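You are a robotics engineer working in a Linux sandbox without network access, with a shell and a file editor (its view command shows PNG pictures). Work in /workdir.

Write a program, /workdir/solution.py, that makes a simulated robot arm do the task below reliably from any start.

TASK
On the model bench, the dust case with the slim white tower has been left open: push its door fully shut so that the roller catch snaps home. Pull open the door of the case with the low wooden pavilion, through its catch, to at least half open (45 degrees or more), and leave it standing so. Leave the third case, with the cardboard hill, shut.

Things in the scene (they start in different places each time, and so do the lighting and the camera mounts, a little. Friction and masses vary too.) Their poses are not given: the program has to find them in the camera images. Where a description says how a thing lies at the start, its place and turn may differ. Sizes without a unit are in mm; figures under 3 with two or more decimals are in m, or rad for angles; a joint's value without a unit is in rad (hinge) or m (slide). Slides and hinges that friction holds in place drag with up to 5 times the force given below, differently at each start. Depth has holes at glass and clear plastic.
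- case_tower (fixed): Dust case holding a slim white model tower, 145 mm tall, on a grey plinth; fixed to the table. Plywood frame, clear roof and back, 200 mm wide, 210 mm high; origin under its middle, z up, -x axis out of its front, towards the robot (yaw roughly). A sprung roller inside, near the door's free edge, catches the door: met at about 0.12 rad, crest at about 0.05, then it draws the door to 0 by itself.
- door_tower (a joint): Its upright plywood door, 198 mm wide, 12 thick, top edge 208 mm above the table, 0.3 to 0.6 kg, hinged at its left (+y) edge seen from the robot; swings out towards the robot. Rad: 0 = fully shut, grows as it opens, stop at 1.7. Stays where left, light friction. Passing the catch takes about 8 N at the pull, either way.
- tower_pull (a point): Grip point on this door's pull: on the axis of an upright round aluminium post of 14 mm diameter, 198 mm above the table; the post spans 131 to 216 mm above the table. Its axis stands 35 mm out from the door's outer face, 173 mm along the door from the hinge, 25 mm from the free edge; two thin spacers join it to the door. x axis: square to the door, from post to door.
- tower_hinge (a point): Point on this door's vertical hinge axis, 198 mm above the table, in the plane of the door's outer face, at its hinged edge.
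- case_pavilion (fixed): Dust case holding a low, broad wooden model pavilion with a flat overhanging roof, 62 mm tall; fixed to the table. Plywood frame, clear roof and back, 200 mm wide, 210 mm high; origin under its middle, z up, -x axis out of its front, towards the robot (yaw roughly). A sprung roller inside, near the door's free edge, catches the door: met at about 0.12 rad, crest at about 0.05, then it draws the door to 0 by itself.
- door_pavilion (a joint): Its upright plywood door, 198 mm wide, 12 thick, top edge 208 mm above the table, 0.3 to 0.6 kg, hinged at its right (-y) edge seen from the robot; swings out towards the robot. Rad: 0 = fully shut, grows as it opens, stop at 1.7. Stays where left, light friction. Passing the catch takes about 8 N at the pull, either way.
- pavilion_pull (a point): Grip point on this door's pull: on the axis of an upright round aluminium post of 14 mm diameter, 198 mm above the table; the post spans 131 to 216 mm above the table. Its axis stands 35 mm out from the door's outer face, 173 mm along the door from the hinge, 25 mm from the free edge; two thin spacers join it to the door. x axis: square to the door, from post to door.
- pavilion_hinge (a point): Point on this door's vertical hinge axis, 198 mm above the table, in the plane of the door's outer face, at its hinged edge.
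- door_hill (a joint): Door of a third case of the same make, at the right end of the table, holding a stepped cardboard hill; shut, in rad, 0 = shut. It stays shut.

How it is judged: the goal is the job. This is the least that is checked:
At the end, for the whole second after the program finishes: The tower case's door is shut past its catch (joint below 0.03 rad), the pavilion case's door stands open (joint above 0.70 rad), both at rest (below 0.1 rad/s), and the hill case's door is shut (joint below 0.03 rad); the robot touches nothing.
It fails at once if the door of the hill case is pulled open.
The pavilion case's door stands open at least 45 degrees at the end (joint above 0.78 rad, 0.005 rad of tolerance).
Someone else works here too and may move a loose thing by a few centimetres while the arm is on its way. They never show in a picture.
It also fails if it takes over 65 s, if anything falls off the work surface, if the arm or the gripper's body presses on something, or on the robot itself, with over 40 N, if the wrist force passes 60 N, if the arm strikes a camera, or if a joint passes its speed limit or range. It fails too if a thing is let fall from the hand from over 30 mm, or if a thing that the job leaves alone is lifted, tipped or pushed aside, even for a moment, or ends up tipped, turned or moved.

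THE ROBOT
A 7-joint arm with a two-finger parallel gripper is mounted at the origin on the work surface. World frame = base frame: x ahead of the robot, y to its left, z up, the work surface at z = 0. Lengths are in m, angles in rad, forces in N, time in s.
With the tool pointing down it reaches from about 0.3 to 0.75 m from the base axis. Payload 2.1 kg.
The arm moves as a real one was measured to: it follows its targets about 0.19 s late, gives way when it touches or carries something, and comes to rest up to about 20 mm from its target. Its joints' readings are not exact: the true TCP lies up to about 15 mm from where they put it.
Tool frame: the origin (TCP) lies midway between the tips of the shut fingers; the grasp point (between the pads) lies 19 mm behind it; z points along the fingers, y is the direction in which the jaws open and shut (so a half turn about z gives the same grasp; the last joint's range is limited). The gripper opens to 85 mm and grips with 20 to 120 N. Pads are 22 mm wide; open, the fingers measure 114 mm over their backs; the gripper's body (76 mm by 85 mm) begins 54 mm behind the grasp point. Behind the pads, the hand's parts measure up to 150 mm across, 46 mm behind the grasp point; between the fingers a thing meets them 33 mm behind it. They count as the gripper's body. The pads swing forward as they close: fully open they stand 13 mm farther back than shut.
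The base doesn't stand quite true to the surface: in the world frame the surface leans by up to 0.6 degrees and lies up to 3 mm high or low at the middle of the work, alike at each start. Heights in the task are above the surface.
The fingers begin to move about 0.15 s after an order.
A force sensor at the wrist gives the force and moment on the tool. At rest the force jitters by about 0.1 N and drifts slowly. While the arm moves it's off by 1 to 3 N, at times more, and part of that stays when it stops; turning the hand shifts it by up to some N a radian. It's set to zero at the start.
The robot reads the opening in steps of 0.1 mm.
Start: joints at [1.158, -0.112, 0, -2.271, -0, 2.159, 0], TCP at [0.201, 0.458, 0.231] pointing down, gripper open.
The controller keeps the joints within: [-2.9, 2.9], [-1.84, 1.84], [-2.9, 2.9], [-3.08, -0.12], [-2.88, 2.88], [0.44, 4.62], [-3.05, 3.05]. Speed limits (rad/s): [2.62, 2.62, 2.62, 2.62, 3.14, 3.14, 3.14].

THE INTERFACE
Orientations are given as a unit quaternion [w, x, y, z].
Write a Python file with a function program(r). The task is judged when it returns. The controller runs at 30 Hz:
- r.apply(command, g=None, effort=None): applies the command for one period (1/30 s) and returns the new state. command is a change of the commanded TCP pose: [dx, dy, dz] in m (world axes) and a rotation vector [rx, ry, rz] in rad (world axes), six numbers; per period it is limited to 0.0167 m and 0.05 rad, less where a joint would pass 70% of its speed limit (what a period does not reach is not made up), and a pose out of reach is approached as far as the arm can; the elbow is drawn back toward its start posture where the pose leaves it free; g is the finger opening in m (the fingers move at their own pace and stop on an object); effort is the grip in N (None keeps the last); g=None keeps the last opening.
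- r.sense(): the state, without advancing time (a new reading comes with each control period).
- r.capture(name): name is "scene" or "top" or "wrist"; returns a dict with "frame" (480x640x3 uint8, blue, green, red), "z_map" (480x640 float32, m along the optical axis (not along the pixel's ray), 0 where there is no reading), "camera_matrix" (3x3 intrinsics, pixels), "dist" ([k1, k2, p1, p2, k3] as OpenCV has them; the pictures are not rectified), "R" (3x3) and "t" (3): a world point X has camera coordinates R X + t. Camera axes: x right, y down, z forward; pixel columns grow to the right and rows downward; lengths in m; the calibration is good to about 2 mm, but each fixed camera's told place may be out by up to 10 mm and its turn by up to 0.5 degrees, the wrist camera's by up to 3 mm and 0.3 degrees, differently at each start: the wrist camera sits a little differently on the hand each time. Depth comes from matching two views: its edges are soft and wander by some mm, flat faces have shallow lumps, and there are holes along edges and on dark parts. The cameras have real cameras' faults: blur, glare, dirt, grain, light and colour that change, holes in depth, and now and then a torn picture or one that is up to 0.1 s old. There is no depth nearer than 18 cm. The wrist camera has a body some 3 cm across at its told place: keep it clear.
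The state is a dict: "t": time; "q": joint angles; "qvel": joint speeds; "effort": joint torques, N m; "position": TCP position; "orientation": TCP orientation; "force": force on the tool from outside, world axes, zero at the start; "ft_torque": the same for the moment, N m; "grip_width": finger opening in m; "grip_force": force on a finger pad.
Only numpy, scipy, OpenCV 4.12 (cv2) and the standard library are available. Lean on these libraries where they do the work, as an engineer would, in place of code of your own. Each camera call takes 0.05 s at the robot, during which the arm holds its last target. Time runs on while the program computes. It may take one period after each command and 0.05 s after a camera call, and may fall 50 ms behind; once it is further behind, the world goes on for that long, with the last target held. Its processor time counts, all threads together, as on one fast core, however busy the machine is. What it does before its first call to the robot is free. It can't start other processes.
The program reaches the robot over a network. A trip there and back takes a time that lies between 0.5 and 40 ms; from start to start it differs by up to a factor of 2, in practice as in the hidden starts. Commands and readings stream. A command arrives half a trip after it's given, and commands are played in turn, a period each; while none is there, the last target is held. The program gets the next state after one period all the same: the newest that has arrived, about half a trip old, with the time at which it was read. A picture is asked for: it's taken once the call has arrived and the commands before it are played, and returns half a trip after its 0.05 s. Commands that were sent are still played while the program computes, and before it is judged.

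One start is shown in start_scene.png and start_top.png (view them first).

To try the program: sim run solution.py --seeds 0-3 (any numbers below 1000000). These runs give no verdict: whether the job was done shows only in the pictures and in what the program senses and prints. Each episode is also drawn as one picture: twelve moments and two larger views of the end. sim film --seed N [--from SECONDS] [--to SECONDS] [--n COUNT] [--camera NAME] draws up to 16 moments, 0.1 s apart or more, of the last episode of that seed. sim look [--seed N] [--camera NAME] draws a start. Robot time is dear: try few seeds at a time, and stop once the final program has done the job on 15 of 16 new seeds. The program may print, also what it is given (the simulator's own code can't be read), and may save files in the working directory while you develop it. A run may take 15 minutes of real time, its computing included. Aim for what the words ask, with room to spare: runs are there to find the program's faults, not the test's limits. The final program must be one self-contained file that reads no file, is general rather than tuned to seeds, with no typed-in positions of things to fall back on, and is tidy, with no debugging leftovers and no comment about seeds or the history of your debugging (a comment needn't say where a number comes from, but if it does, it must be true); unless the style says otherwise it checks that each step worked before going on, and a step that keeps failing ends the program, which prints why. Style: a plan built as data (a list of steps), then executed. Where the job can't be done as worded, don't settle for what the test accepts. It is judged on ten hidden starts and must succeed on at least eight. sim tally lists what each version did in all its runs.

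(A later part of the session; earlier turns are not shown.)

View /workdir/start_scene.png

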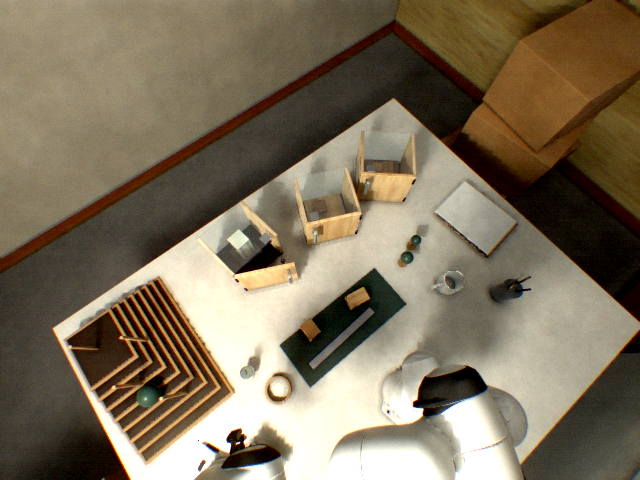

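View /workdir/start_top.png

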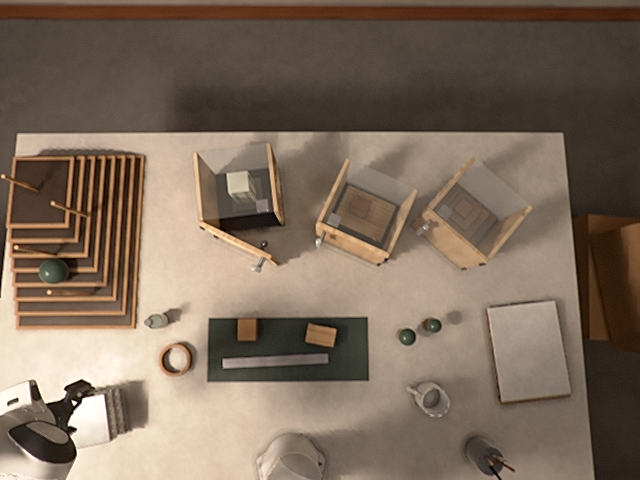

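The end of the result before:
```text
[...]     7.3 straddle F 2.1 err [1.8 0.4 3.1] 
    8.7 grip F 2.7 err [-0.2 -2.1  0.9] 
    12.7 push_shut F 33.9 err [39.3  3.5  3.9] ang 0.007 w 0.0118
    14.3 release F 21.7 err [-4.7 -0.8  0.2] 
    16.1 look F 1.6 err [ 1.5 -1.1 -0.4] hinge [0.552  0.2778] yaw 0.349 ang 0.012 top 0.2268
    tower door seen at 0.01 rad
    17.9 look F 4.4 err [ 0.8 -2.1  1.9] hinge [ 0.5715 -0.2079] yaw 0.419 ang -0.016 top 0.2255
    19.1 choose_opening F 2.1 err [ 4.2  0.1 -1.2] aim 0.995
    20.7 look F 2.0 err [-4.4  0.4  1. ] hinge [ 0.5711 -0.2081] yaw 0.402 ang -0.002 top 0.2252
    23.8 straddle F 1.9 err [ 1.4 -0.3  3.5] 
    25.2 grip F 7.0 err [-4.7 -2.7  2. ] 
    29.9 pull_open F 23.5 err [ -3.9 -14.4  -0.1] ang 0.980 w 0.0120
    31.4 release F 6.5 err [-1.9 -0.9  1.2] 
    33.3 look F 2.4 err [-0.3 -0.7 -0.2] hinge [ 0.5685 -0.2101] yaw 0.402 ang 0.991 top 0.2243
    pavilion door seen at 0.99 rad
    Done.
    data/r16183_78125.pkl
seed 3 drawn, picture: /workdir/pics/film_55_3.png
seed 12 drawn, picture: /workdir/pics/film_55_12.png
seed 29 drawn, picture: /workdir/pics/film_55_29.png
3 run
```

```bash
cd /workdir; cat solution.py; awk 'length>105' solution.py
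```

View /workdir/pics/film_55_29.png

```text
"""Shut the tower case's door and open the pavilion case's door.

The top camera finds the cases by the holes that their clear roofs leave in depth.
The wrist camera then measures each door in the arm's own frame, before and after it
is moved. The job is the list PLAN at the end of the file.
"""
from collections import deque, namedtuple
from dataclasses import dataclass, replace
from types import SimpleNamespace

import cv2
import numpy as np
from scipy.spatial import KDTree
from scipy.spatial.transform import Rotation

# Cases and doors (m, rad)
CASE_W, CASE_D, CASE_H = 0.200, 0.180, 0.210
DOOR_W, DOOR_T, DOOR_STOP = 0.198, 0.012, 1.7
POST_ALONG, POST_OUT, POST_R, POST_TOP = 0.173, 0.035, 0.007, 0.216
SWING_RADIUS = np.hypot(POST_ALONG, POST_OUT)
CATCH_MET, CATCH_CREST = 0.12, 0.05
LEFT, RIGHT = 1, -1            # hinged edge, seen from the robot

# The hand and how it works the doors (m, rad, N, s)
DT, LAG_PERIODS = 1 / 30, 6
JAWS_OPEN, GRIP_FORCE = 0.065, 90
TRAVEL_Z = 0.305
WORK_DEPTH = 0.033             # fingertips below the top of the post
BUMP_FORCE, HOME_FORCE, FORCE_LIMIT = 12, 8, 46
OPEN_AIM, OPEN_LEAST_AIM, OPEN_ENOUGH = np.radians([57, 46, 45])
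SWING_CLEARANCE = 0.035        # kept between the opened door and anything in its way
LAST_RETRY_TIME = 47


class Failure(Exception):
    """A step did not work; the message says why."""


def unit(angle):
    return np.array([np.cos(angle), np.sin(angle)])


@dataclass
class Door:
    """A door in plan view. On it, 'along' runs from the hinge and 'out' from the outer face."""
    hinge: np.ndarray
    yaw: float                 # direction into the case
    side: int
    angle: float = 0.0
    post_top: float = POST_TOP

    def at(self, angle):
        return replace(self, angle=angle)

    @property
    def heading(self):
        """Direction square into the door's outer face."""
        return self.yaw - self.side * self.angle

    @property
    def axes(self):
        return np.array([-self.side * unit(self.heading + np.pi / 2), -unit(self.heading)])

    def local(self, points):
        return (points[..., :2] - self.hinge) @ self.axes.T

    @property
    def post(self):
        return self.hinge + np.array([POST_ALONG, POST_OUT]) @ self.axes

    def hand_pose(self, z):
        """[x, y, z, yaw] on the post's axis, with the jaws opening along the door."""
        return np.r_[self.post, z, self.heading]

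    def angle_with_post_at(self, point):
        along, out = self.at(0).local(point)
        return np.arctan2(out, along) - np.arctan2(POST_OUT, POST_ALONG)


# ---------------------------------------------------------------- seeing

def point_cloud(shot, stride=1):
    depth = shot["z_map"][::stride, ::stride]
    rows, cols = np.nonzero(depth > 0)
    if len(rows) == 0:
        raise Failure("the picture has no depth")
    pixels = np.c_[cols, rows].astype(np.float32)[:, None] * stride
    rays = cv2.undistortPoints(pixels, shot["camera_matrix"], shot["dist"])[:, 0]
    return (np.c_[rays, np.ones(len(rays))] * depth[rows, cols, None] - shot["t"]) @ shot["R"]


def find_roofs(shot):
    """Centre and yaw of the three clear roofs, from right to left."""
    # Map the depth holes onto the plane of the roofs: rows along x, columns along y.
    cell, corner = 0.004, np.array([0.0, -1.0])
    cell_to_world = np.array([[0, cell, corner[0]], [cell, 0, corner[1]], [0, 0, CASE_H]])
    cell_to_camera = shot["R"] @ cell_to_world + np.outer(shot["t"], [0, 0, 1])
    maps = cv2.initUndistortRectifyMap(shot["camera_matrix"], shot["dist"], None,
                                       np.linalg.inv(cell_to_camera), (500, 300), cv2.CV_32FC1)
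    holes = cv2.remap((shot["z_map"] == 0).astype(np.float32), *maps, cv2.INTER_LINEAR)

    half, play = 40, 8
    offsets = np.dstack(np.mgrid[-half:half + 1, -half:half + 1]) * cell
    templates = {}
    for yaw in np.radians(np.arange(-70, 71)):
        beyond = np.maximum(abs(offsets @ unit(yaw)) - CASE_D / 2,
                            abs(offsets @ unit(yaw + np.pi / 2)) - CASE_W / 2)
        inside = np.clip(0.5 - beyond / cell, 0, 1)
        rim = (1 - inside) * (beyond < 0.015)
        templates[yaw] = ((inside - rim) / inside.sum()).astype(np.float32)

    roofs = []
    blobs = cv2.GaussianBlur(holes, (0, 0), 0.05 / cell)
    for _ in range(6):
        col, row = cv2.minMaxLoc(blobs)[3]
        cv2.circle(blobs, (col, row), round(0.16 / cell), 0, -1)
        patch = cv2.getRectSubPix(holes, (2 * (half + play) + 1,) * 2, (col, row))
        matches = {yaw: cv2.minMaxLoc(cv2.matchTemplate(patch, template, cv2.TM_CCORR))
                   for yaw, template in templates.items()}
        yaw = max(matches, key=lambda key: matches[key][1])
        _, score, _, (d_col, d_row) = matches[yaw]
        if score > 0.7:
            roofs.append((corner + cell * (np.array([row + d_row, col + d_col]) - play), yaw))
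        if len(roofs) == 3:
            return sorted(roofs, key=lambda roof: roof[0][1])
    raise Failure(f"only {len(roofs)} of the 3 cases can be seen")


def find_door(roof, side, points):
    """The best fitting door hinged on `side` of a case, and the share of its top edge seen."""
    centre, yaw = roof
    hinge = centre - (CASE_D / 2 + DOOR_T) * unit(yaw) + side * DOOR_W / 2 * unit(yaw + np.pi / 2)
    door = Door(hinge, yaw, side)
    near = points[(np.linalg.norm(points[:, :2] - hinge, axis=1) < DOOR_W + 0.02)
                  & (abs(points[:, 2] - 0.19) < 0.035)]

    def support(angle):
        along, out = door.at(angle).local(near).T
        counts, _ = np.histogram(along[abs(out + DOOR_T / 2) < 0.011], 18, (0.02, DOOR_W))
        return np.minimum(counts / 8, 1).mean(), counts.sum()

    angle = max(np.arange(-0.1, DOOR_STOP + 0.05, 0.02), key=support)
    return door.at(angle), support(angle)[0]


def fit_door(guess, points):
    """Fit the door's outer face and the top of its post to wrist camera points near `guess`."""
    points = points[np.linalg.norm(points[:, :2] - guess.hinge, axis=1) < DOOR_W + 0.05]
    wall = points[(points[:, 2] > 0.10) & (points[:, 2] < 0.185)]

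    def support(angle):
        along, out = guess.at(angle).local(wall).T
        counts, edges = np.histogram(out[(along > 0.04) & (along < DOOR_W)], 45, (-0.045, 0.045))
        counts = np.convolve(counts, [1, 1, 1], "same")
        return counts.max(), edges[counts.argmax()] + 0.001, angle

    count, offset, angle = max(map(support, guess.angle + np.arange(-0.4, 0.4, 0.02)))
    if count < 500:
        raise Failure("the wrist camera does not see the door")
    door = guess.at(angle)
    door.hinge = guess.hinge + offset * door.axes[1]
    for band in (0.006, 0.003):
        along, out = door.local(wall).T
        face = wall[(abs(out) < band) & (along > 0.04) & (along < DOOR_W), :2]
        line = cv2.fitLine(face.astype(np.float32), cv2.DIST_HUBER, 0.001, 1e-5, 1e-4).ravel()
        u, v = door.axes @ line[:2]
        door.angle += np.arctan(v / u)
        door.hinge = door.hinge + door.local(line[2:])[1] * door.axes[1]

    along, out = door.local(points).T
    post = points[(abs(along - POST_ALONG) < 0.045) & (abs(out - POST_OUT) < POST_R + 0.004)
                  & (abs(points[:, 2] - POST_TOP) < 0.03)]
    if len(post) < 60:
        raise Failure("the wrist camera does not see the door's pull")
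    door.post_top = np.percentile(post[:, 2], 90)
    cap = door.local(post[abs(post[:, 2] - door.post_top) < 0.004])
    low, high = np.percentile(cap[:, 0], [3, 97])
    if not POST_R < high - low < 3 * POST_R:
        raise Failure("what stands in front of the door is not shaped like its pull")
    door.hinge = door.hinge + ((low + high) / 2 - POST_ALONG) * door.axes[0]
    return door


def free_swing(door, points):
    """The angle at which the shut door, opening, would first touch something."""
    along, out = door.local(points).T
    angles = np.arctan2(out, along)
    swept = (np.hypot(along, out) < DOOR_W + 0.004) & (out > 0.02) & (angles > 0.35)
    if swept.sum() < 5000:
        raise Failure("the wrist camera does not see the table in front of the door")
    height = points[:, 2] - (door.post_top - POST_TOP)
    standing = swept & (height > 0.012) & (height < POST_TOP)
    # The stray points along soft depth edges have few neighbours.
    neighbours = KDTree(points[standing]).query_ball_point(points[standing], 0.002, return_length=True)
    solid = np.sort(angles[standing][neighbours >= 10])
    return solid[10] if len(solid) > 50 else DOOR_STOP


# ---------------------------------------------------------------- moving

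def pointing_down(yaw):
    return Rotation.from_euler("xz", [np.pi, yaw])


class Arm:
    """Moves the downward pointing hand through poses [x, y, z, yaw], trimming out its sag."""

    def __init__(self, robot):
        self.robot = robot
        self.state = robot.sense()
        x_axis = self.rotation.apply([1, 0, 0])
        self.goal = np.r_[self.position, np.arctan2(x_axis[1], x_axis[0])]
        self.recent_goals = deque([self.goal], LAG_PERIODS + 1)
        self.recent_positions = deque([self.position], LAG_PERIODS + 1)
        self.sent = self.position, self.rotation
        self.trim = np.zeros(6)
        self.force_zero = np.zeros(3)

    @property
    def position(self):
        return np.array(self.state["position"])

    @property
    def rotation(self):
        return Rotation.from_quat(self.state["orientation"], scalar_first=True)

    @property
    def speed(self):
        return np.linalg.norm(self.position - self.recent_positions[0]) / (LAG_PERIODS * DT)

    @property
    def force(self):
        return self.state["force"] - self.force_zero

    def tare(self):
        self.force_zero = np.array(self.state["force"])

    def error(self, pose):
        return np.r_[pose[:3] - self.position,
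                     (pointing_down(pose[3]) * self.rotation.inv()).as_rotvec()]

    def step(self, goal, touching=False, force_limit=np.inf, **jaws):
        """One control period. The trim learns only from slow, free motion."""
        self.goal = np.array(goal)
        self.recent_goals.append(self.goal)
        due = self.recent_goals[0]
        if not touching and np.linalg.norm(self.goal[:3] - due[:3]) < 0.02:
            most = np.repeat([0.03, 0.06], 3)
            self.trim = np.clip(self.trim + 0.06 * self.error(due), -most, most)
        position = self.goal[:3] + self.trim[:3]
        rotation = Rotation.from_rotvec(self.trim[3:]) * pointing_down(self.goal[3])
        command = np.r_[position - self.sent[0], (rotation * self.sent[1].inv()).as_rotvec()]
        self.sent = position, rotation
        self.state = self.robot.apply(command, **jaws)
        self.recent_positions.append(self.position)
        if np.linalg.norm(self.force) > force_limit:
            raise Failure(f"the hand met {np.linalg.norm(self.force):.0f} N of resistance")

    def hold(self, seconds, **options):
        for _ in range(round(seconds / DT)):
            self.step(self.goal, **options)

    def move(self, pose, speed=0.25, **options):
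        """A straight move with a smooth start and stop."""
        start = self.goal
        change = pose - start
        seconds = max(np.linalg.norm(change[:3]) / speed, abs(change[3]) / 0.85, 0.5)
        for u in np.linspace(0, 1, round(seconds / DT) + 1)[1:]:
            self.step(start + change * u * u * (3 - 2 * u), **options)

    def settle(self, tolerance, **options):
        """Wait until the hand rests within `tolerance` of its goal (twice that in height)."""
        for period in range(round(2.5 / DT)):
            self.step(self.goal, **options)
            off = np.linalg.norm(self.error(self.goal)[:3] * [1, 1, 0.5])
            if period > LAG_PERIODS and off < tolerance and self.speed < 0.012:
                return
        if off > tolerance + 0.003:
            raise Failure(f"the arm stops {off * 1000:.0f} mm from its goal")

    def give_way(self, directions):
        """A small change of pose that eases the force along the given unit directions (rows)."""
        force = directions @ self.force
        excess = force - np.clip(force, -2.5, 2.5)
        return np.r_[np.clip(1e-4 * excess, -7e-4, 7e-4) @ directions, 0]


class HeldDoor:
    """Swings a door by its gripped pull.

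    The arm is soft, so at the catch its goal runs well ahead of the door. That lead is laid
    along the tangent at the door's true angle, and the hand turns only as the door does.
    """

    def __init__(self, arm, door):
        self.arm, self.door = arm, door
        self.asked = door.angle
        self.rate = 0.0
        self.bias = door.angle_with_post_at(arm.position) - door.angle
        self.shift = arm.goal - door.hand_pose(0)

    @property
    def opening_direction(self):
        radial = (self.door.post - self.door.hinge) / SWING_RADIUS
        return self.door.side * np.array([radial[1], -radial[0], 0])

    def step(self, rate):
        """One control period, easing the swing toward `rate` (rad/s, positive opens)."""
        arm, door = self.arm, self.door
        self.rate += np.clip(rate - self.rate, -0.8 * DT, 0.8 * DT)
        self.asked += self.rate * DT
        tangent, up = self.opening_direction, np.array([0, 0, 1])
        self.shift += arm.give_way(np.array([np.cross(tangent, up), up]))
        lead = np.r_[SWING_RADIUS * (self.asked - door.angle) * tangent, 0]
        arm.step(door.hand_pose(0) + lead + self.shift, touching=True, force_limit=FORCE_LIMIT)
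        door.angle = door.angle_with_post_at(arm.position) - self.bias
        check_grip(arm)
        if abs(self.asked - door.angle) > 0.8:
            raise Failure("the door does not follow the hand")


def check_grip(arm):
    width = arm.state["grip_width"]
    if abs(width - 2 * POST_R) > 0.005:
        raise Failure(f"the jaws do not hold the pull (opening {width * 1000:.0f} mm)")


# ---------------------------------------------------------------- actions

def survey(job):
    """The hill is the case at the right end; of the other two, the tower's stands open."""
    shot = job.robot.capture("top")
    points = point_cloud(shot)
    _, *roofs = find_roofs(shot)
    for tower_roof, pavilion_roof in (roofs, roofs[::-1]):
        tower, tower_seen = find_door(tower_roof, LEFT, points)
        pavilion, pavilion_seen = find_door(pavilion_roof, RIGHT, points)
        if min(tower_seen, pavilion_seen) > 0.6 and abs(pavilion.angle) < CATCH_MET < tower.angle:
            job.doors = {"tower": tower, "pavilion": pavilion.at(0)}
            return
    raise Failure("the cases do not show one open door and one shut door")


def rise(job):
    job.arm.move(np.r_[job.arm.goal[:2], TRAVEL_Z, job.arm.goal[3]], speed=0.13)


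def look(job, name):
    """Hover over a door's pull and measure the door; two pictures have to agree."""
    arm, guess = job.arm, job.doors[name]
    arm.move(guess.hand_pose(TRAVEL_Z), g=0.085)
    arm.settle(0.012)
    poses, reason = [], "the wrist pictures of the door disagree"
    for _ in range(6):
        try:
            door = fit_door(guess, point_cloud(job.robot.capture("wrist"), stride=2))
        except Failure as failure:
            reason = str(failure)
        else:
            pose = door.hand_pose(door.post_top)
            if any(np.all(abs(pose - other) < [0.002, 0.002, 0.003, 0.015]) for other in poses):
                job.doors[name] = door
                return
            poses.append(pose)
        arm.hold(0.1)
    raise Failure(reason)


def take_as_shut(job, name):
    """A door known to be shut gives the yaw of its case better than the top camera does."""
    door = job.doors[name]
    if abs(door.angle) > CATCH_MET:
        raise Failure(f"the {name} door was expected shut, but stands at {door.angle:.2f} rad")
    door.yaw, door.angle = door.heading, 0.0


def choose_opening(job, name):
    """Look over the table that the door will sweep, and choose how far to open it."""
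    arm, door = job.arm, job.doors[name]
    arm.move(door.hand_pose(TRAVEL_Z) + np.r_[0.05 * door.axes[1], 0, 0], speed=0.09)
    arm.settle(0.015)
    room = free_swing(door, point_cloud(job.robot.capture("wrist")))
    job.opening = min(OPEN_AIM, room - SWING_CLEARANCE)
    if job.opening < OPEN_LEAST_AIM:
        raise Failure(f"something stands in the door's way at {np.degrees(room):.0f} degrees; "
                      "opening it half way would push that aside")


def straddle(job, name):
    """Bring the open jaws down on either side of a door's post."""
    arm, door = job.arm, job.doors[name]
    arm.move(door.hand_pose(door.post_top + 0.02), speed=0.09, g=JAWS_OPEN, effort=GRIP_FORCE)
    arm.settle(0.006)
    arm.tare()
    arm.move(door.hand_pose(door.post_top - WORK_DEPTH), speed=0.055, force_limit=BUMP_FORCE)
    arm.settle(0.0025, force_limit=BUMP_FORCE)
    arm.tare()


def relax(arm, seconds, **jaws):
    """Yield to the pull between the jaws."""
    for _ in range(round(seconds / DT)):
        arm.step(arm.goal + arm.give_way(np.eye(3)), touching=True, force_limit=FORCE_LIMIT, **jaws)


def grip(job):
    """Close the jaws, slowly over the last stretch so that they do not knock the post."""
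    relax(job.arm, 0.2, g=0.030)
    for opening in np.arange(0.030, 0.008, -0.001):
        relax(job.arm, DT, g=opening)
    relax(job.arm, 0.5, g=0.0)
    check_grip(job.arm)


def push_shut(job, name):
    """Push the door through its catch until it presses on the frame."""
    arm, door = job.arm, job.doors[name]
    held = HeldDoor(arm, door)
    periods_home = 0
    while periods_home < LAG_PERIODS:
        past_crest = door.angle < CATCH_CREST
        pressing = arm.force @ held.opening_direction > HOME_FORCE
        home = past_crest and pressing
        held.step(0 if home else -np.interp(held.asked, [0.15, 0.35], [0.17, 0.35]))
        periods_home = periods_home + 1 if home else 0


def pull_open(job, name):
    """Pull the door slowly through its catch, then on to the chosen opening."""
    door, aim = job.doors[name], job.opening
    held = HeldDoor(job.arm, door)
    while door.angle < aim - 0.02:
        held.step(np.interp(door.angle, [CATCH_MET, 0.25, aim - 0.25, aim - 0.05],
                            [0.17, 0.35, 0.35, 0.08]))


def release(job):
    """Take the load off the pull, then open the jaws."""
    arm = job.arm
    arm.move(np.r_[arm.position, arm.goal[3]], speed=0.07, touching=True)
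    relax(arm, 0.4)
    arm.hold(0.7, touching=True, g=JAWS_OPEN)
    if arm.state["grip_width"] < JAWS_OPEN / 2:
        raise Failure("the jaws do not open")


def expect(job, name, low, high):
    angle = job.doors[name].angle
    if not low < angle < high:
        raise Failure(f"the {name} door stands at {angle:.2f} rad")
    print(f"{name} door seen at {angle:.2f} rad")


def retreat(job):
    """After a failure: take the load off, let go and rise clear."""
    arm = job.arm
    if arm.position[2] < POST_TOP + 0.03:
        arm.move(np.r_[arm.position, arm.goal[3]], speed=0.1, touching=True)
        arm.hold(0.9, touching=True, g=JAWS_OPEN)
    rise(job)


# ---------------------------------------------------------------- the plan

Step = namedtuple("Step", "name actions")
TRIES = 3

PLAN = [
    Step("find the cases", [(survey,), (rise,)]),
    Step("push the tower door shut", [
        (look, "tower"),
        (straddle, "tower"),
        (grip,),
        (push_shut, "tower"),
        (release,),
        (rise,),
        (look, "tower"),
        (expect, "tower", -CATCH_MET, CATCH_MET / 2),
    ]),
    Step("find room for the pavilion door", [
        (look, "pavilion"),
        (take_as_shut, "pavilion"),
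        (choose_opening, "pavilion"),
    ]),
    Step("pull the pavilion door open", [
        (look, "pavilion"),
        (straddle, "pavilion"),
        (grip,),
        (pull_open, "pavilion"),
        (release,),
        (rise,),
        (look, "pavilion"),
        (expect, "pavilion", OPEN_ENOUGH, DOOR_STOP),
    ]),
]


def run_step(job, step):
    for _ in range(TRIES):
        try:
            for action, *arguments in step.actions:
                action(job, *arguments)
            return True
        except Failure as failure:
            print(f"{step.name}: {failure}")
            retreat(job)
            if job.arm.state["t"] > LAST_RETRY_TIME:
                print("no time is left for another try")
                break
    return False


def program(r):
    job = SimpleNamespace(robot=r, arm=Arm(r), doors={}, opening=None)
    for step in PLAN:
        if not run_step(job, step):
            print(f"Stopped: could not {step.name}.")
            return
    print("Done.")
```

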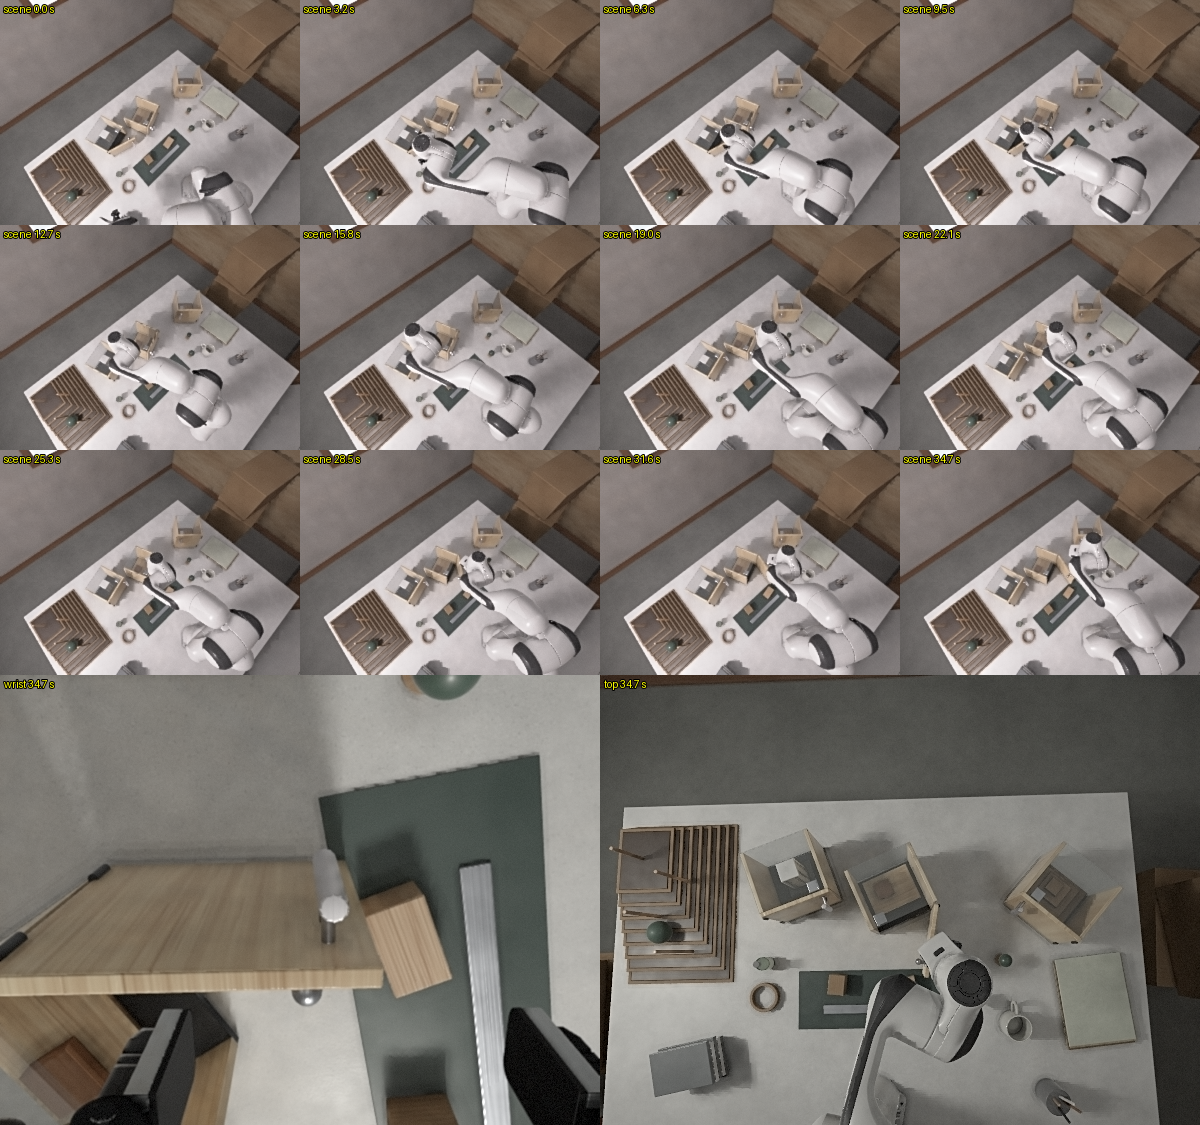

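```bash
cd /workdir; sed -i 's/np.percentile(post\[:, 2\], 90)/np.percentile(post[:, 2], 90, method="nearest")/' solution.py; sim run solution.py --seeds 100-107
```

```text
seed 100: ran (34.74 s, 1.23 s of it while the program computed)
  peaks (forces smoothed over 0.04 s; joint_speed as a share of its limit): {'wrist_N': 20.21, 'joint_speed': 0.33}
  printed:
    tower door seen at 0.03 rad
    pavilion door seen at 0.99 rad
    Done.
seed 101: ran (36.5 s, 1.04 s of it while the program computed)
  peaks (forces smoothed over 0.04 s; joint_speed as a share of its limit): {'wrist_N': 19.5, 'joint_speed': 0.26}
  printed:
    tower door seen at 0.02 rad
    pavilion door seen at 0.99 rad
    Done.
seed 102: ran (35.33 s, 1.15 s of it while the program computed)
  peaks (forces smoothed over 0.04 s; joint_speed as a share of its limit): {'wrist_N': 20.09, 'joint_speed': 0.52}
  printed:
    tower door seen at 0.01 rad
    pavilion door seen at 0.99 rad
    Done.
seed 103: ran (36.45 s, 1.27 s of it while the program computed)
  peaks (forces smoothed over 0.04 s; joint_speed as a share of its limit): {'wrist_N': 19.36, 'joint_speed': 0.24}
  printed:
    tower door seen at 0.02 rad
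    pavilion door seen at 0.98 rad
    Done.
seed 104: ran (35.68 s, 1.07 s of it while the program computed)
  peaks (forces smoothed over 0.04 s; joint_speed as a share of its limit): {'wrist_N': 21.56, 'joint_speed': 0.29}
  printed:
    tower door seen at 0.02 rad
    pavilion door seen at 0.99 rad
    Done.
seed 105: ran (35.07 s, 1.12 s of it while the program computed)
  peaks (forces smoothed over 0.04 s; joint_speed as a share of its limit): {'wrist_N': 17.85, 'joint_speed': 0.3}
  printed:
    tower door seen at -0.00 rad
    pavilion door seen at 0.97 rad
    Done.
seed 106: ran (36.68 s, 1.08 s of it while the program computed)
  peaks (forces smoothed over 0.04 s; joint_speed as a share of its limit): {'wrist_N': 22.76, 'joint_speed': 0.23}
  printed:
    tower door seen at 0.01 rad
    pavilion door seen at 1.01 rad
    Done.
seed 107: ran (36.2 s, 1.16 s of it while the program computed)
  peaks (forces smoothed over 0.04 s; joint_speed as a share of its limit): {'wrist_N': 15.8, 'joint_speed': 0.47}
  printed:
    tower door seen at 0.00 rad
    pavilion door seen at 0.98 rad
    Done.
seed 100 drawn, picture: /workdir/pics/film_63_100.png
seed 101 drawn, picture: /workdir/pics/film_63_101.png
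seed 102 drawn, picture: /workdir/pics/film_63_102.png
seed 103 drawn, picture: /workdir/pics/film_63_103.png
seed 104 drawn, picture: /workdir/pics/film_63_104.png
seed 105 drawn, picture: /workdir/pics/film_63_105.png
seed 106 drawn, picture: /workdir/pics/film_63_106.png
seed 107 drawn, picture: /workdir/pics/film_63_107.png
8 run
```

```bash
cd /workdir; sim film --seed 100 --from 15 --to 18.5 --n 4 --camera wrist; python3 -c "
import cv2,numpy as np
im=[cv2.imread(f'pics/film_63_{i}.png')[675:] for i in range(100,108)]
cv2.imwrite('m.png',np.vstack([np.hstack(im[i:i+2]) for i in range(0,8,2)]))"
```

View /workdir/m.png

```text
picture: /workdir/pics/part_2_100.png
```

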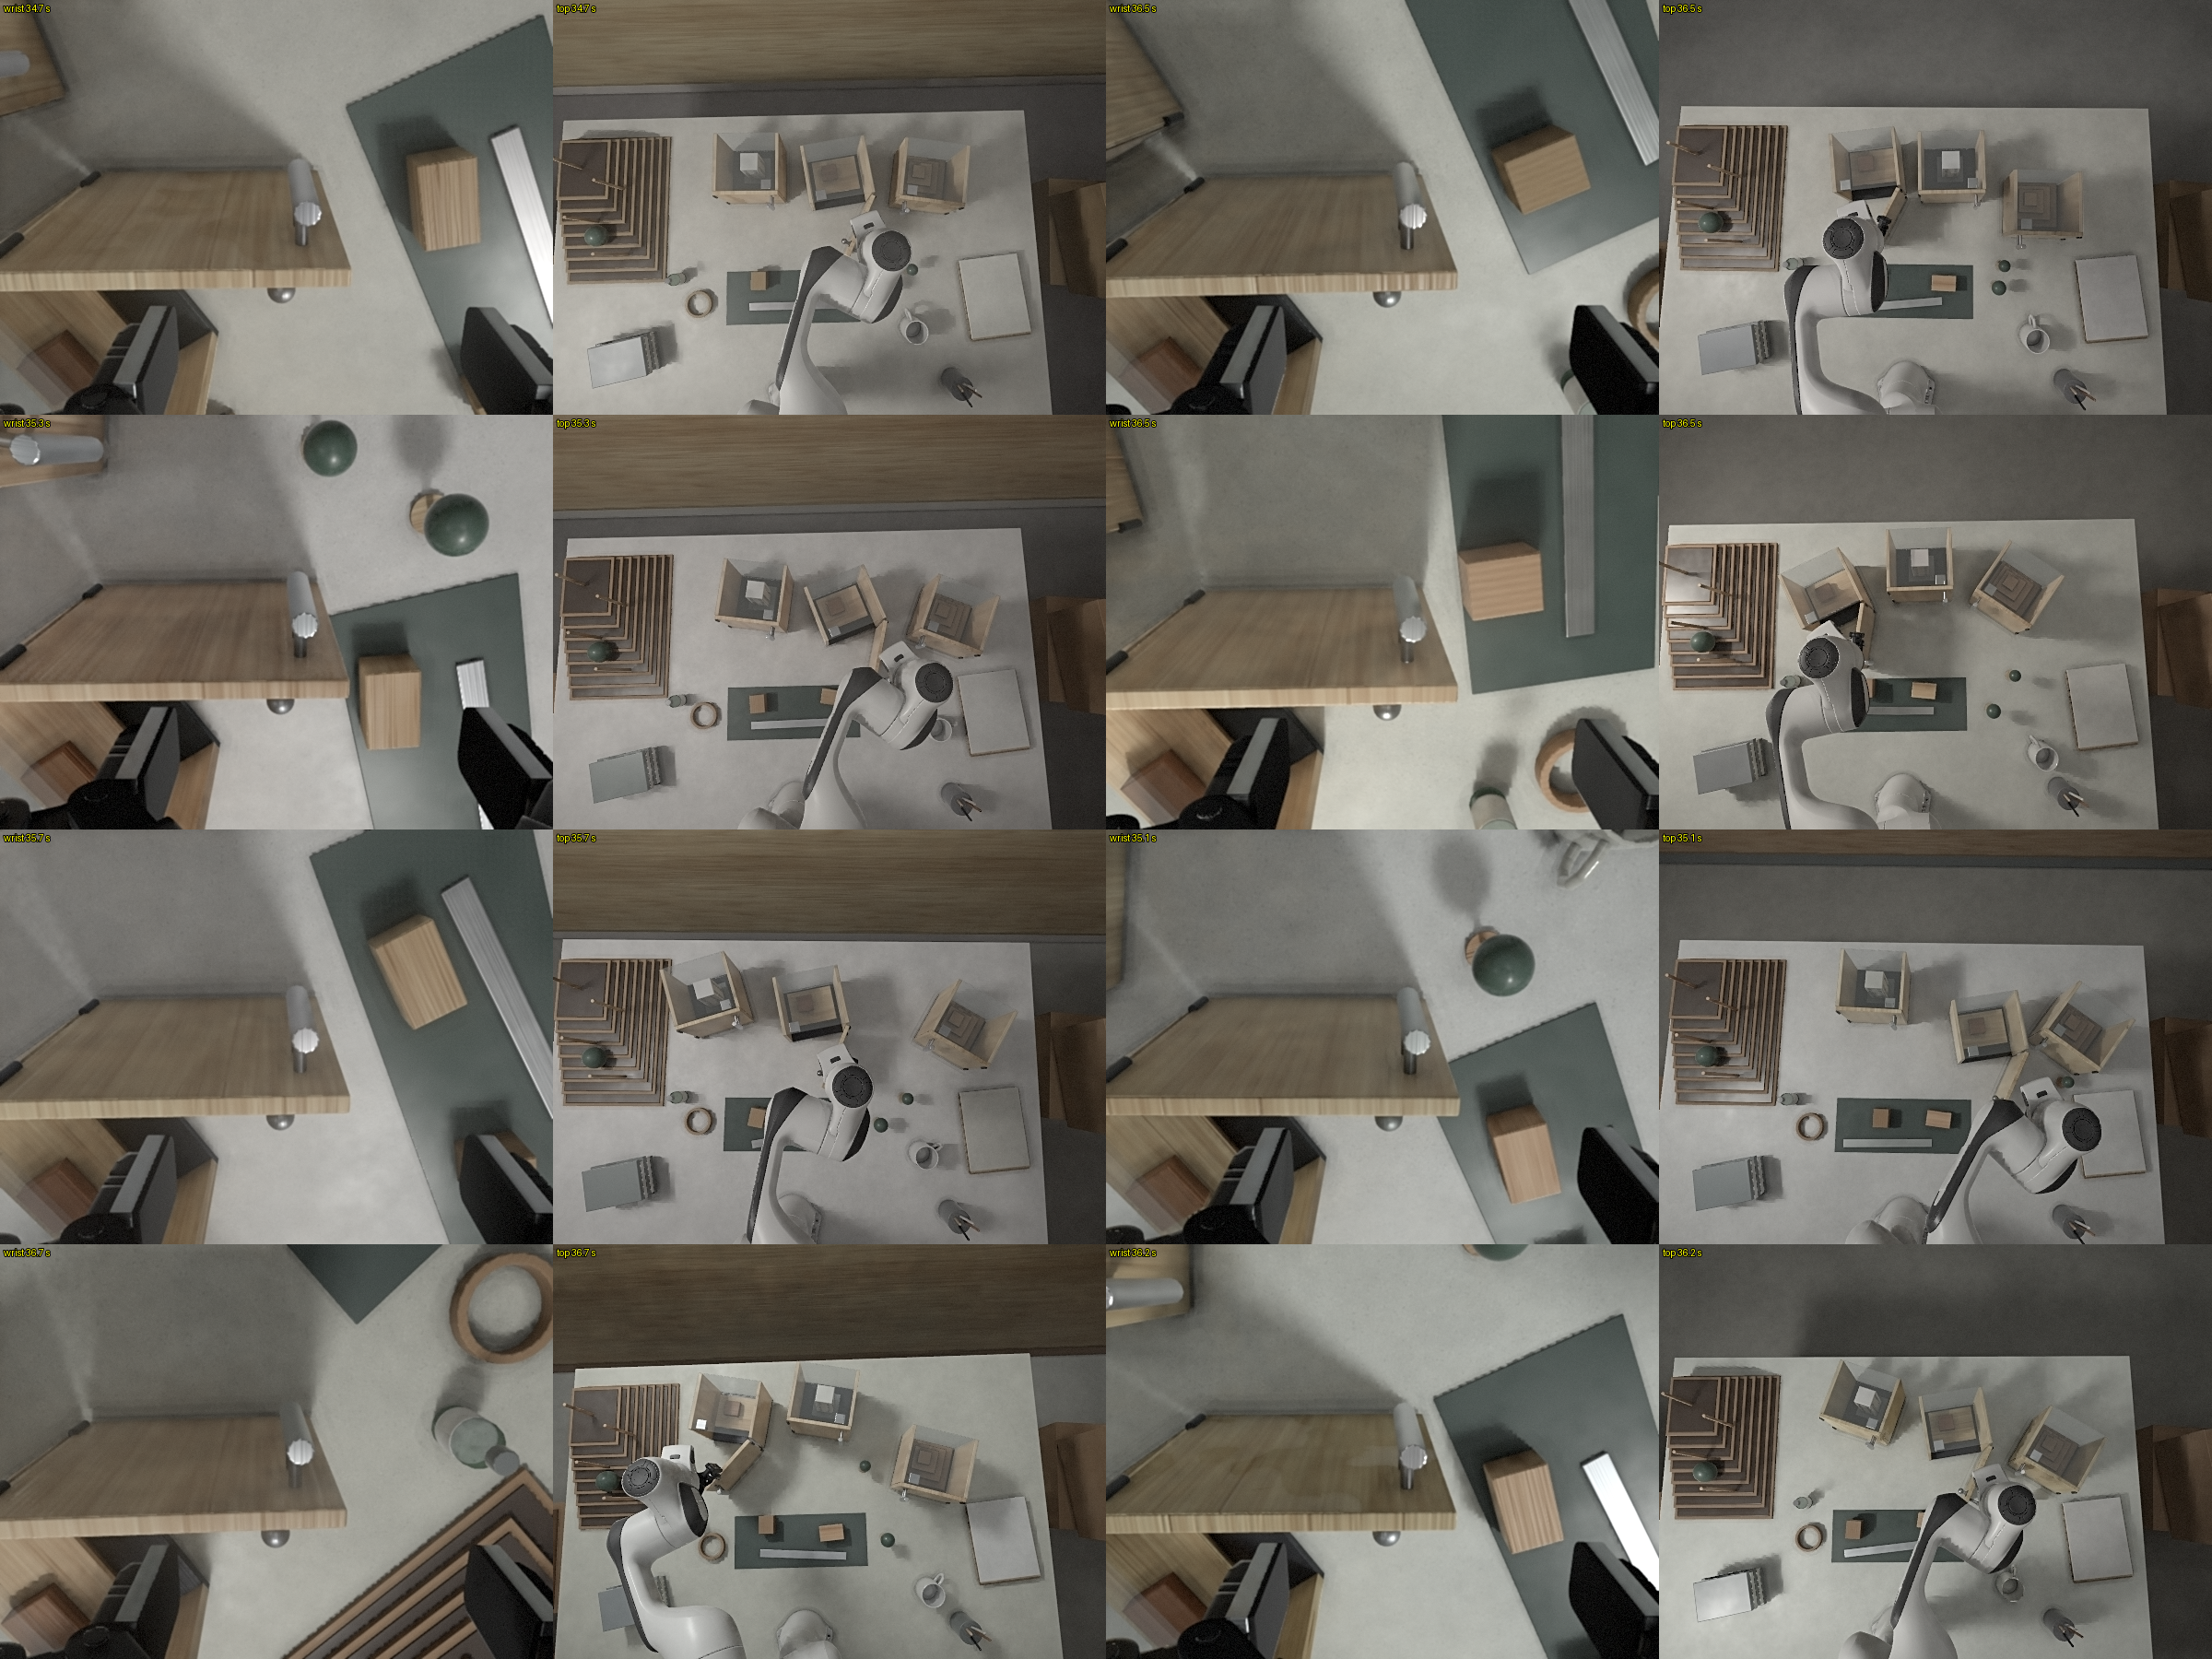

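View /workdir/pics/part_2_100.png

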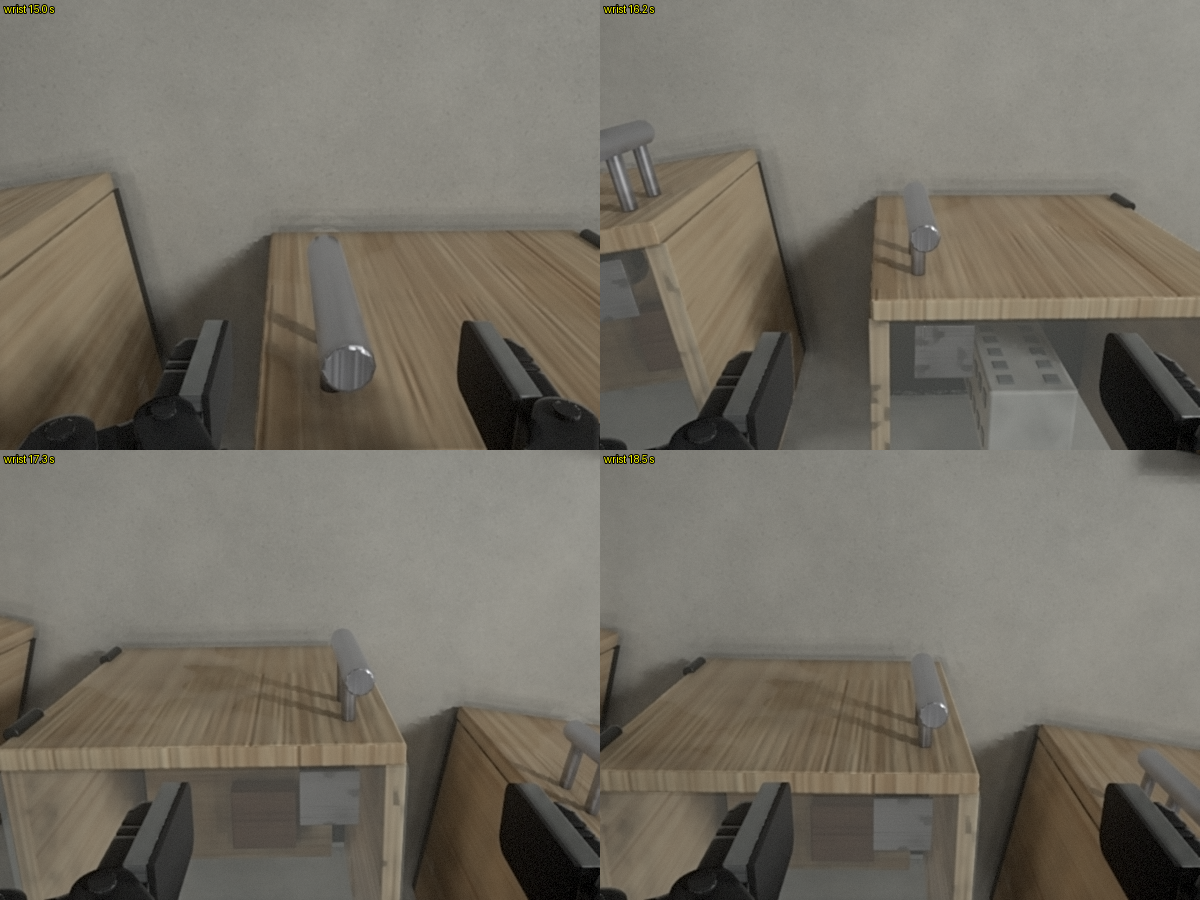

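```bash
cd /workdir; sim run solution.py --seeds 108-115 | tee run2.log; python3 -c "
import cv2,numpy as np,glob
im=[cv2.imread(glob.glob(f'pics/film_*_{i}.png')[0])[675:] for i in range(108,116)]
cv2.imwrite('m.png',np.vstack([np.hstack(im[i:i+2]) for i in range(0,8,2)]))"; sim tally
```

View /workdir/m.png

```text
seed 108: ran (35.95 s, 1.35 s of it while the program computed)
  peaks (forces smoothed over 0.04 s; joint_speed as a share of its limit): {'wrist_N': 18.39, 'joint_speed': 0.22}
  printed:
    tower door seen at 0.01 rad
    pavilion door seen at 0.99 rad
    Done.
seed 109: ran (37.94 s, 1.07 s of it while the program computed)
  peaks (forces smoothed over 0.04 s; joint_speed as a share of its limit): {'wrist_N': 20.72, 'joint_speed': 0.23}
  printed:
    tower door seen at 0.02 rad
    pavilion door seen at 0.97 rad
    Done.
seed 110: ran (36.73 s, 1.28 s of it while the program computed)
  peaks (forces smoothed over 0.04 s; joint_speed as a share of its limit): {'wrist_N': 16.53, 'joint_speed': 0.27}
  printed:
    tower door seen at 0.02 rad
    pavilion door seen at 0.99 rad
    Done.
seed 111: ran (34.61 s, 1.12 s of it while the program computed)
  peaks (forces smoothed over 0.04 s; joint_speed as a share of its limit): {'wrist_N': 16.16, 'joint_speed': 0.54}
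  printed:
    tower door seen at -0.01 rad
    pavilion door seen at 0.99 rad
    Done.
seed 112: ran (36.87 s, 1.18 s of it while the program computed)
  peaks (forces smoothed over 0.04 s; joint_speed as a share of its limit): {'wrist_N': 22.12, 'joint_speed': 0.36}
  printed:
    tower door seen at 0.01 rad
    pavilion door seen at 0.97 rad
    Done.
seed 113: ran (35.87 s, 1.1 s of it while the program computed)
  peaks (forces smoothed over 0.04 s; joint_speed as a share of its limit): {'wrist_N': 18.51, 'joint_speed': 0.23}
  printed:
    tower door seen at 0.01 rad
    pavilion door seen at 0.97 rad
    Done.
seed 114: ran (37.04 s, 1.07 s of it while the program computed)
  peaks (forces smoothed over 0.04 s; joint_speed as a share of its limit): {'wrist_N': 19.34, 'joint_speed': 0.27}
  printed:
    tower door seen at 0.01 rad
    pavilion door seen at 1.00 rad
    Done.
seed 115: ran (37.35 s, 0.54 s of it while the program computed)
  peaks (forces smoothed over 0.04 s; joint_speed as a share of its limit): {'wrist_N': 18.2, 'joint_speed': 0.29}
  printed:
    tower door seen at 0.01 rad
    pavilion door seen at 0.99 rad
    Done.
seed 108 drawn, picture: /workdir/pics/film_71_108.png
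seed 109 drawn, picture: /workdir/pics/film_71_109.png
seed 110 drawn, picture: /workdir/pics/film_71_110.png
seed 111 drawn, picture: /workdir/pics/film_71_111.png
seed 112 drawn, picture: /workdir/pics/film_71_112.png
seed 113 drawn, picture: /workdir/pics/film_71_113.png
seed 114 drawn, picture: /workdir/pics/film_71_114.png
seed 115 drawn, picture: /workdir/pics/film_71_115.png
8 run
version 1, grab.py: 1 runs, on seeds 0; peak wrist force 0 N, highest fall 0 mm, largest shift of a thing to be left alone 0 mm
version 2, t.py: 2 runs, on seeds 0-1; peak wrist force 1 N, highest fall 0 mm, largest shift of a thing to be left alone 0 mm
version 3, t.py: 2 runs, on seeds 0-1; peak wrist force 22 N, highest fall 0 mm, largest shift of a thing to be left alone 0 mm
version 4, t.py: 1 runs, on seeds 0; peak wrist force 50 N, highest fall 0 mm, largest shift of a thing to be left alone 0 mm
version 5, t.py: 1 runs, on seeds 0; peak wrist force 21 N, highest fall 0 mm, largest shift of a thing to be left alone 0 mm
version 6, t.py: 5 runs, on seeds 1-5; peak wrist force 19 N, highest fall 0 mm, largest shift of a thing to be left alone 24 mm
version 7, grab.py: 40 runs, on seeds 6-45; peak wrist force 0 N, highest fall 0 mm, largest shift of a thing to be left alone 0 mm
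version 8, t.py: 3 runs, on seeds 3,12,29; peak wrist force 22 N, highest fall 0 mm, largest shift of a thing to be left alone 0 mm
version 9, solution.py as it stands: 16 runs, on seeds 100-115; peak wrist force 23 N, highest fall 0 mm, largest shift of a thing to be left alone 0 mm
```

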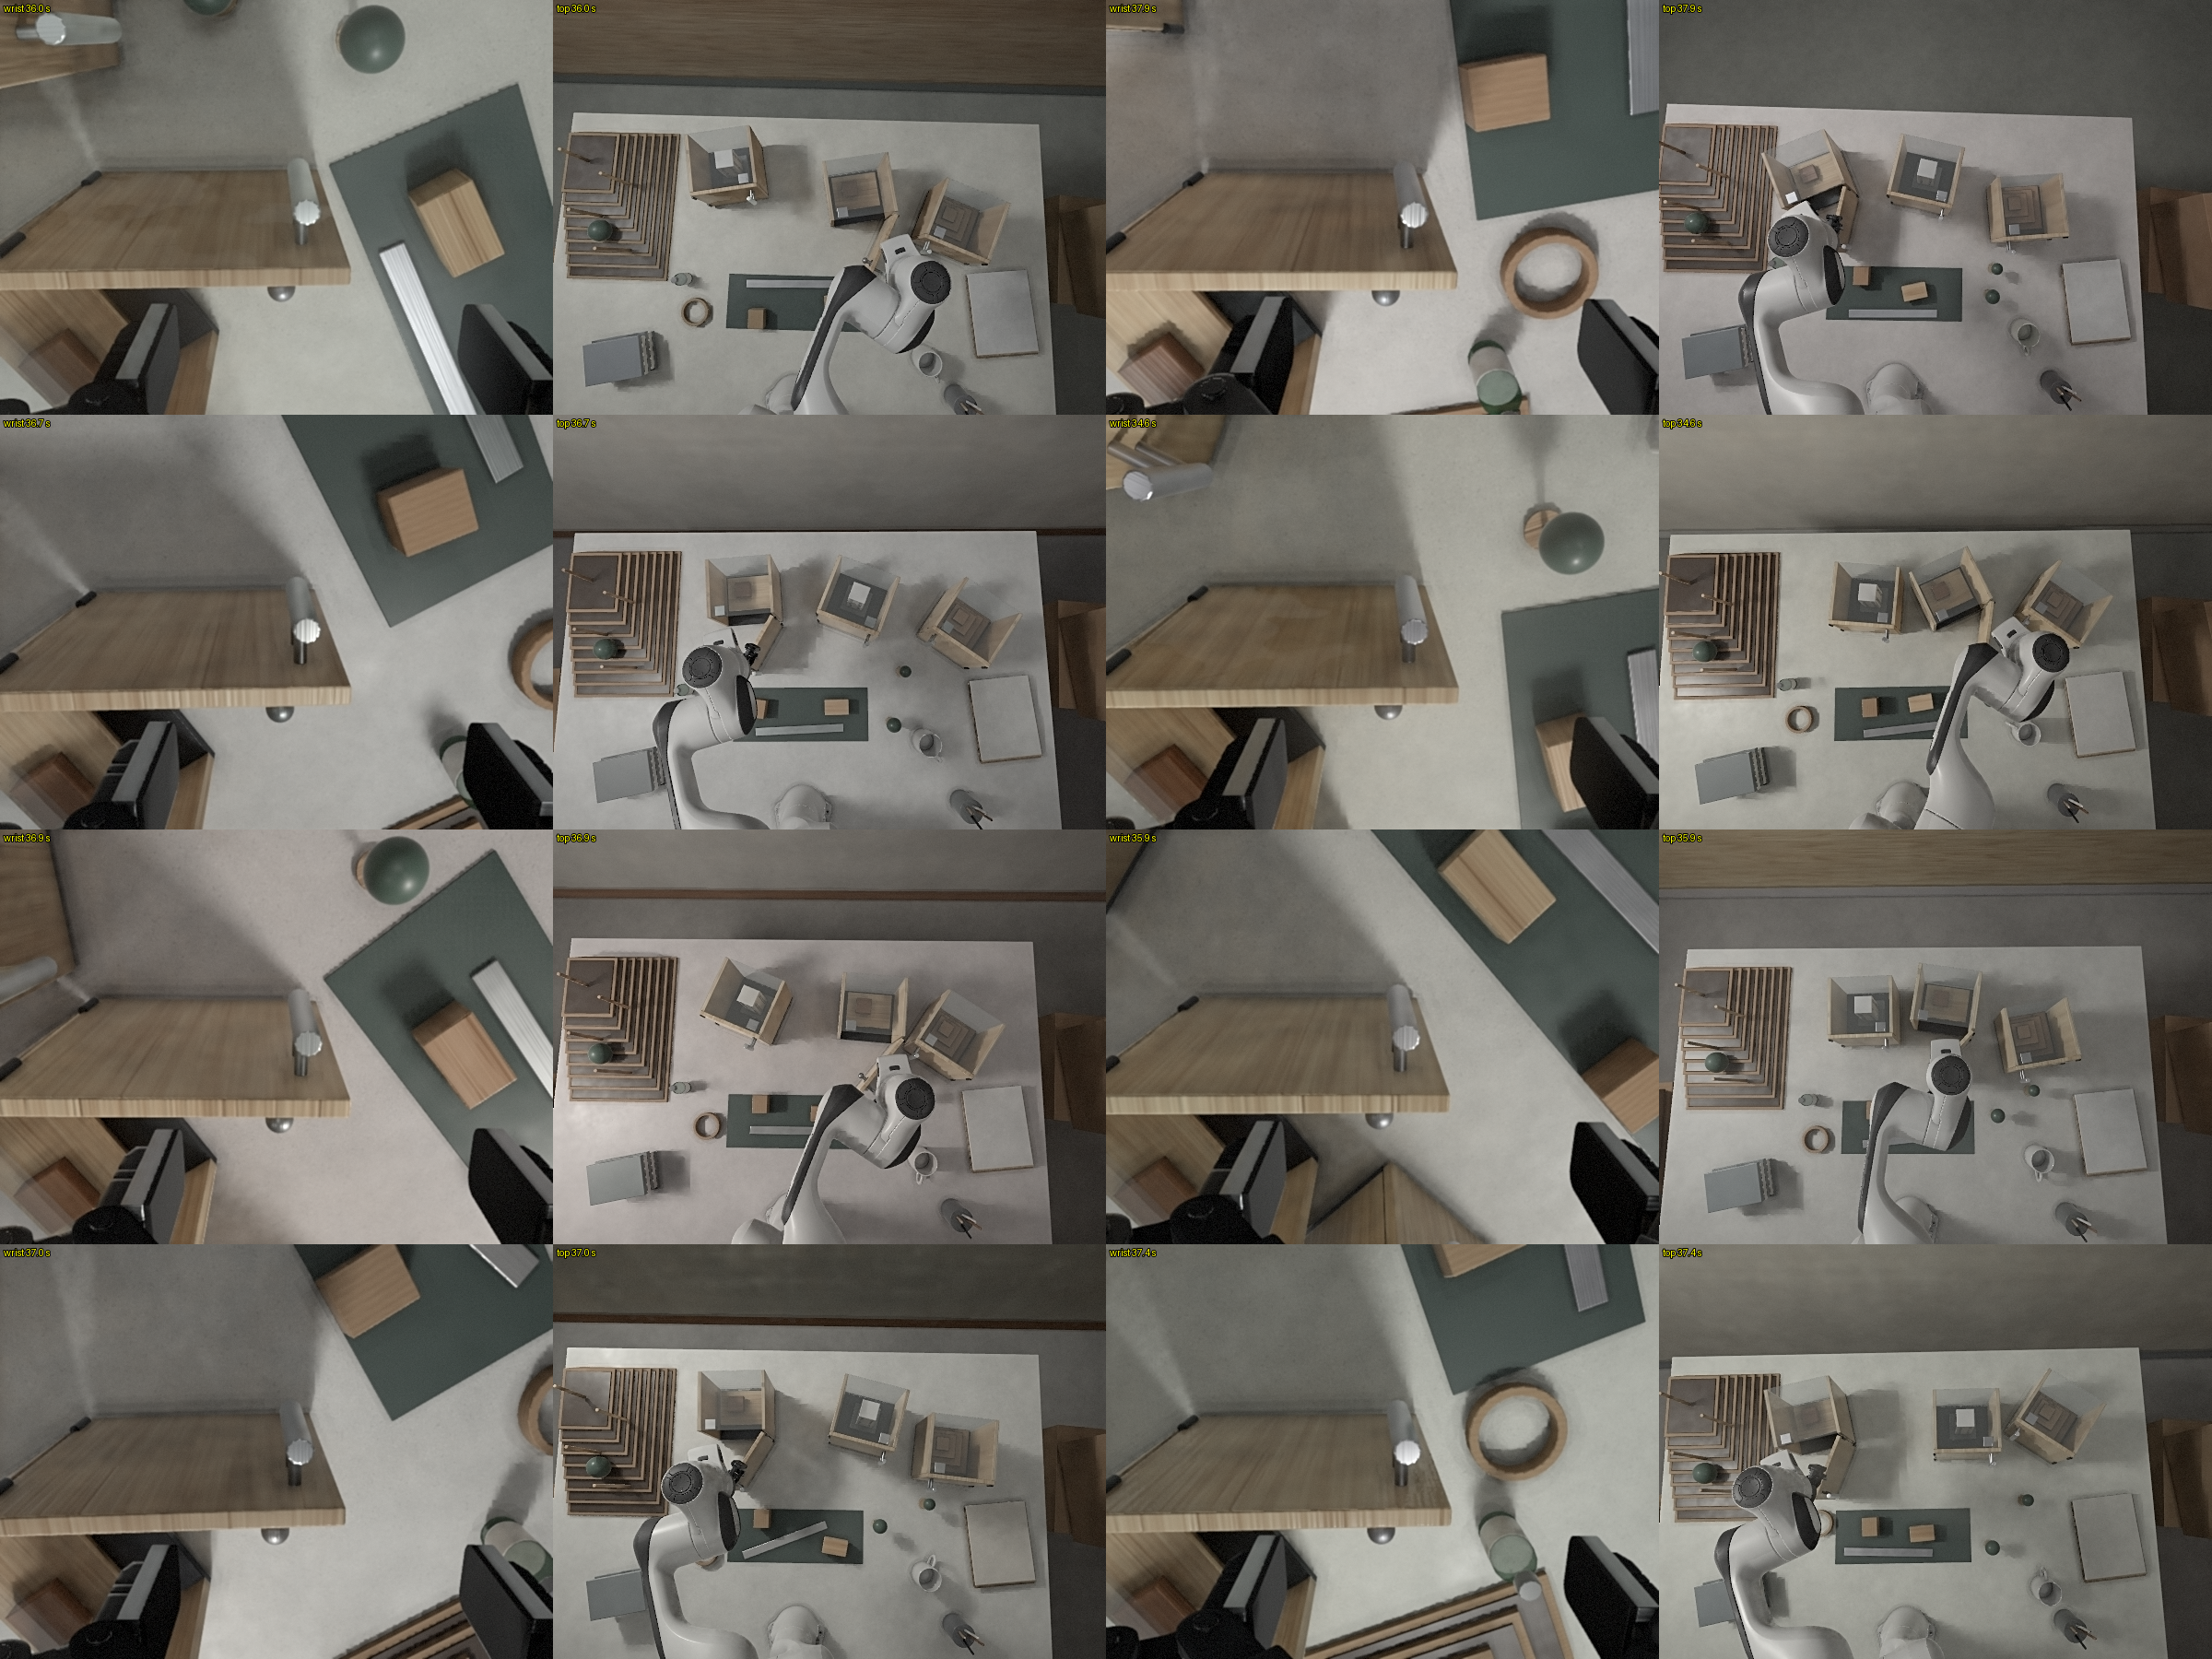

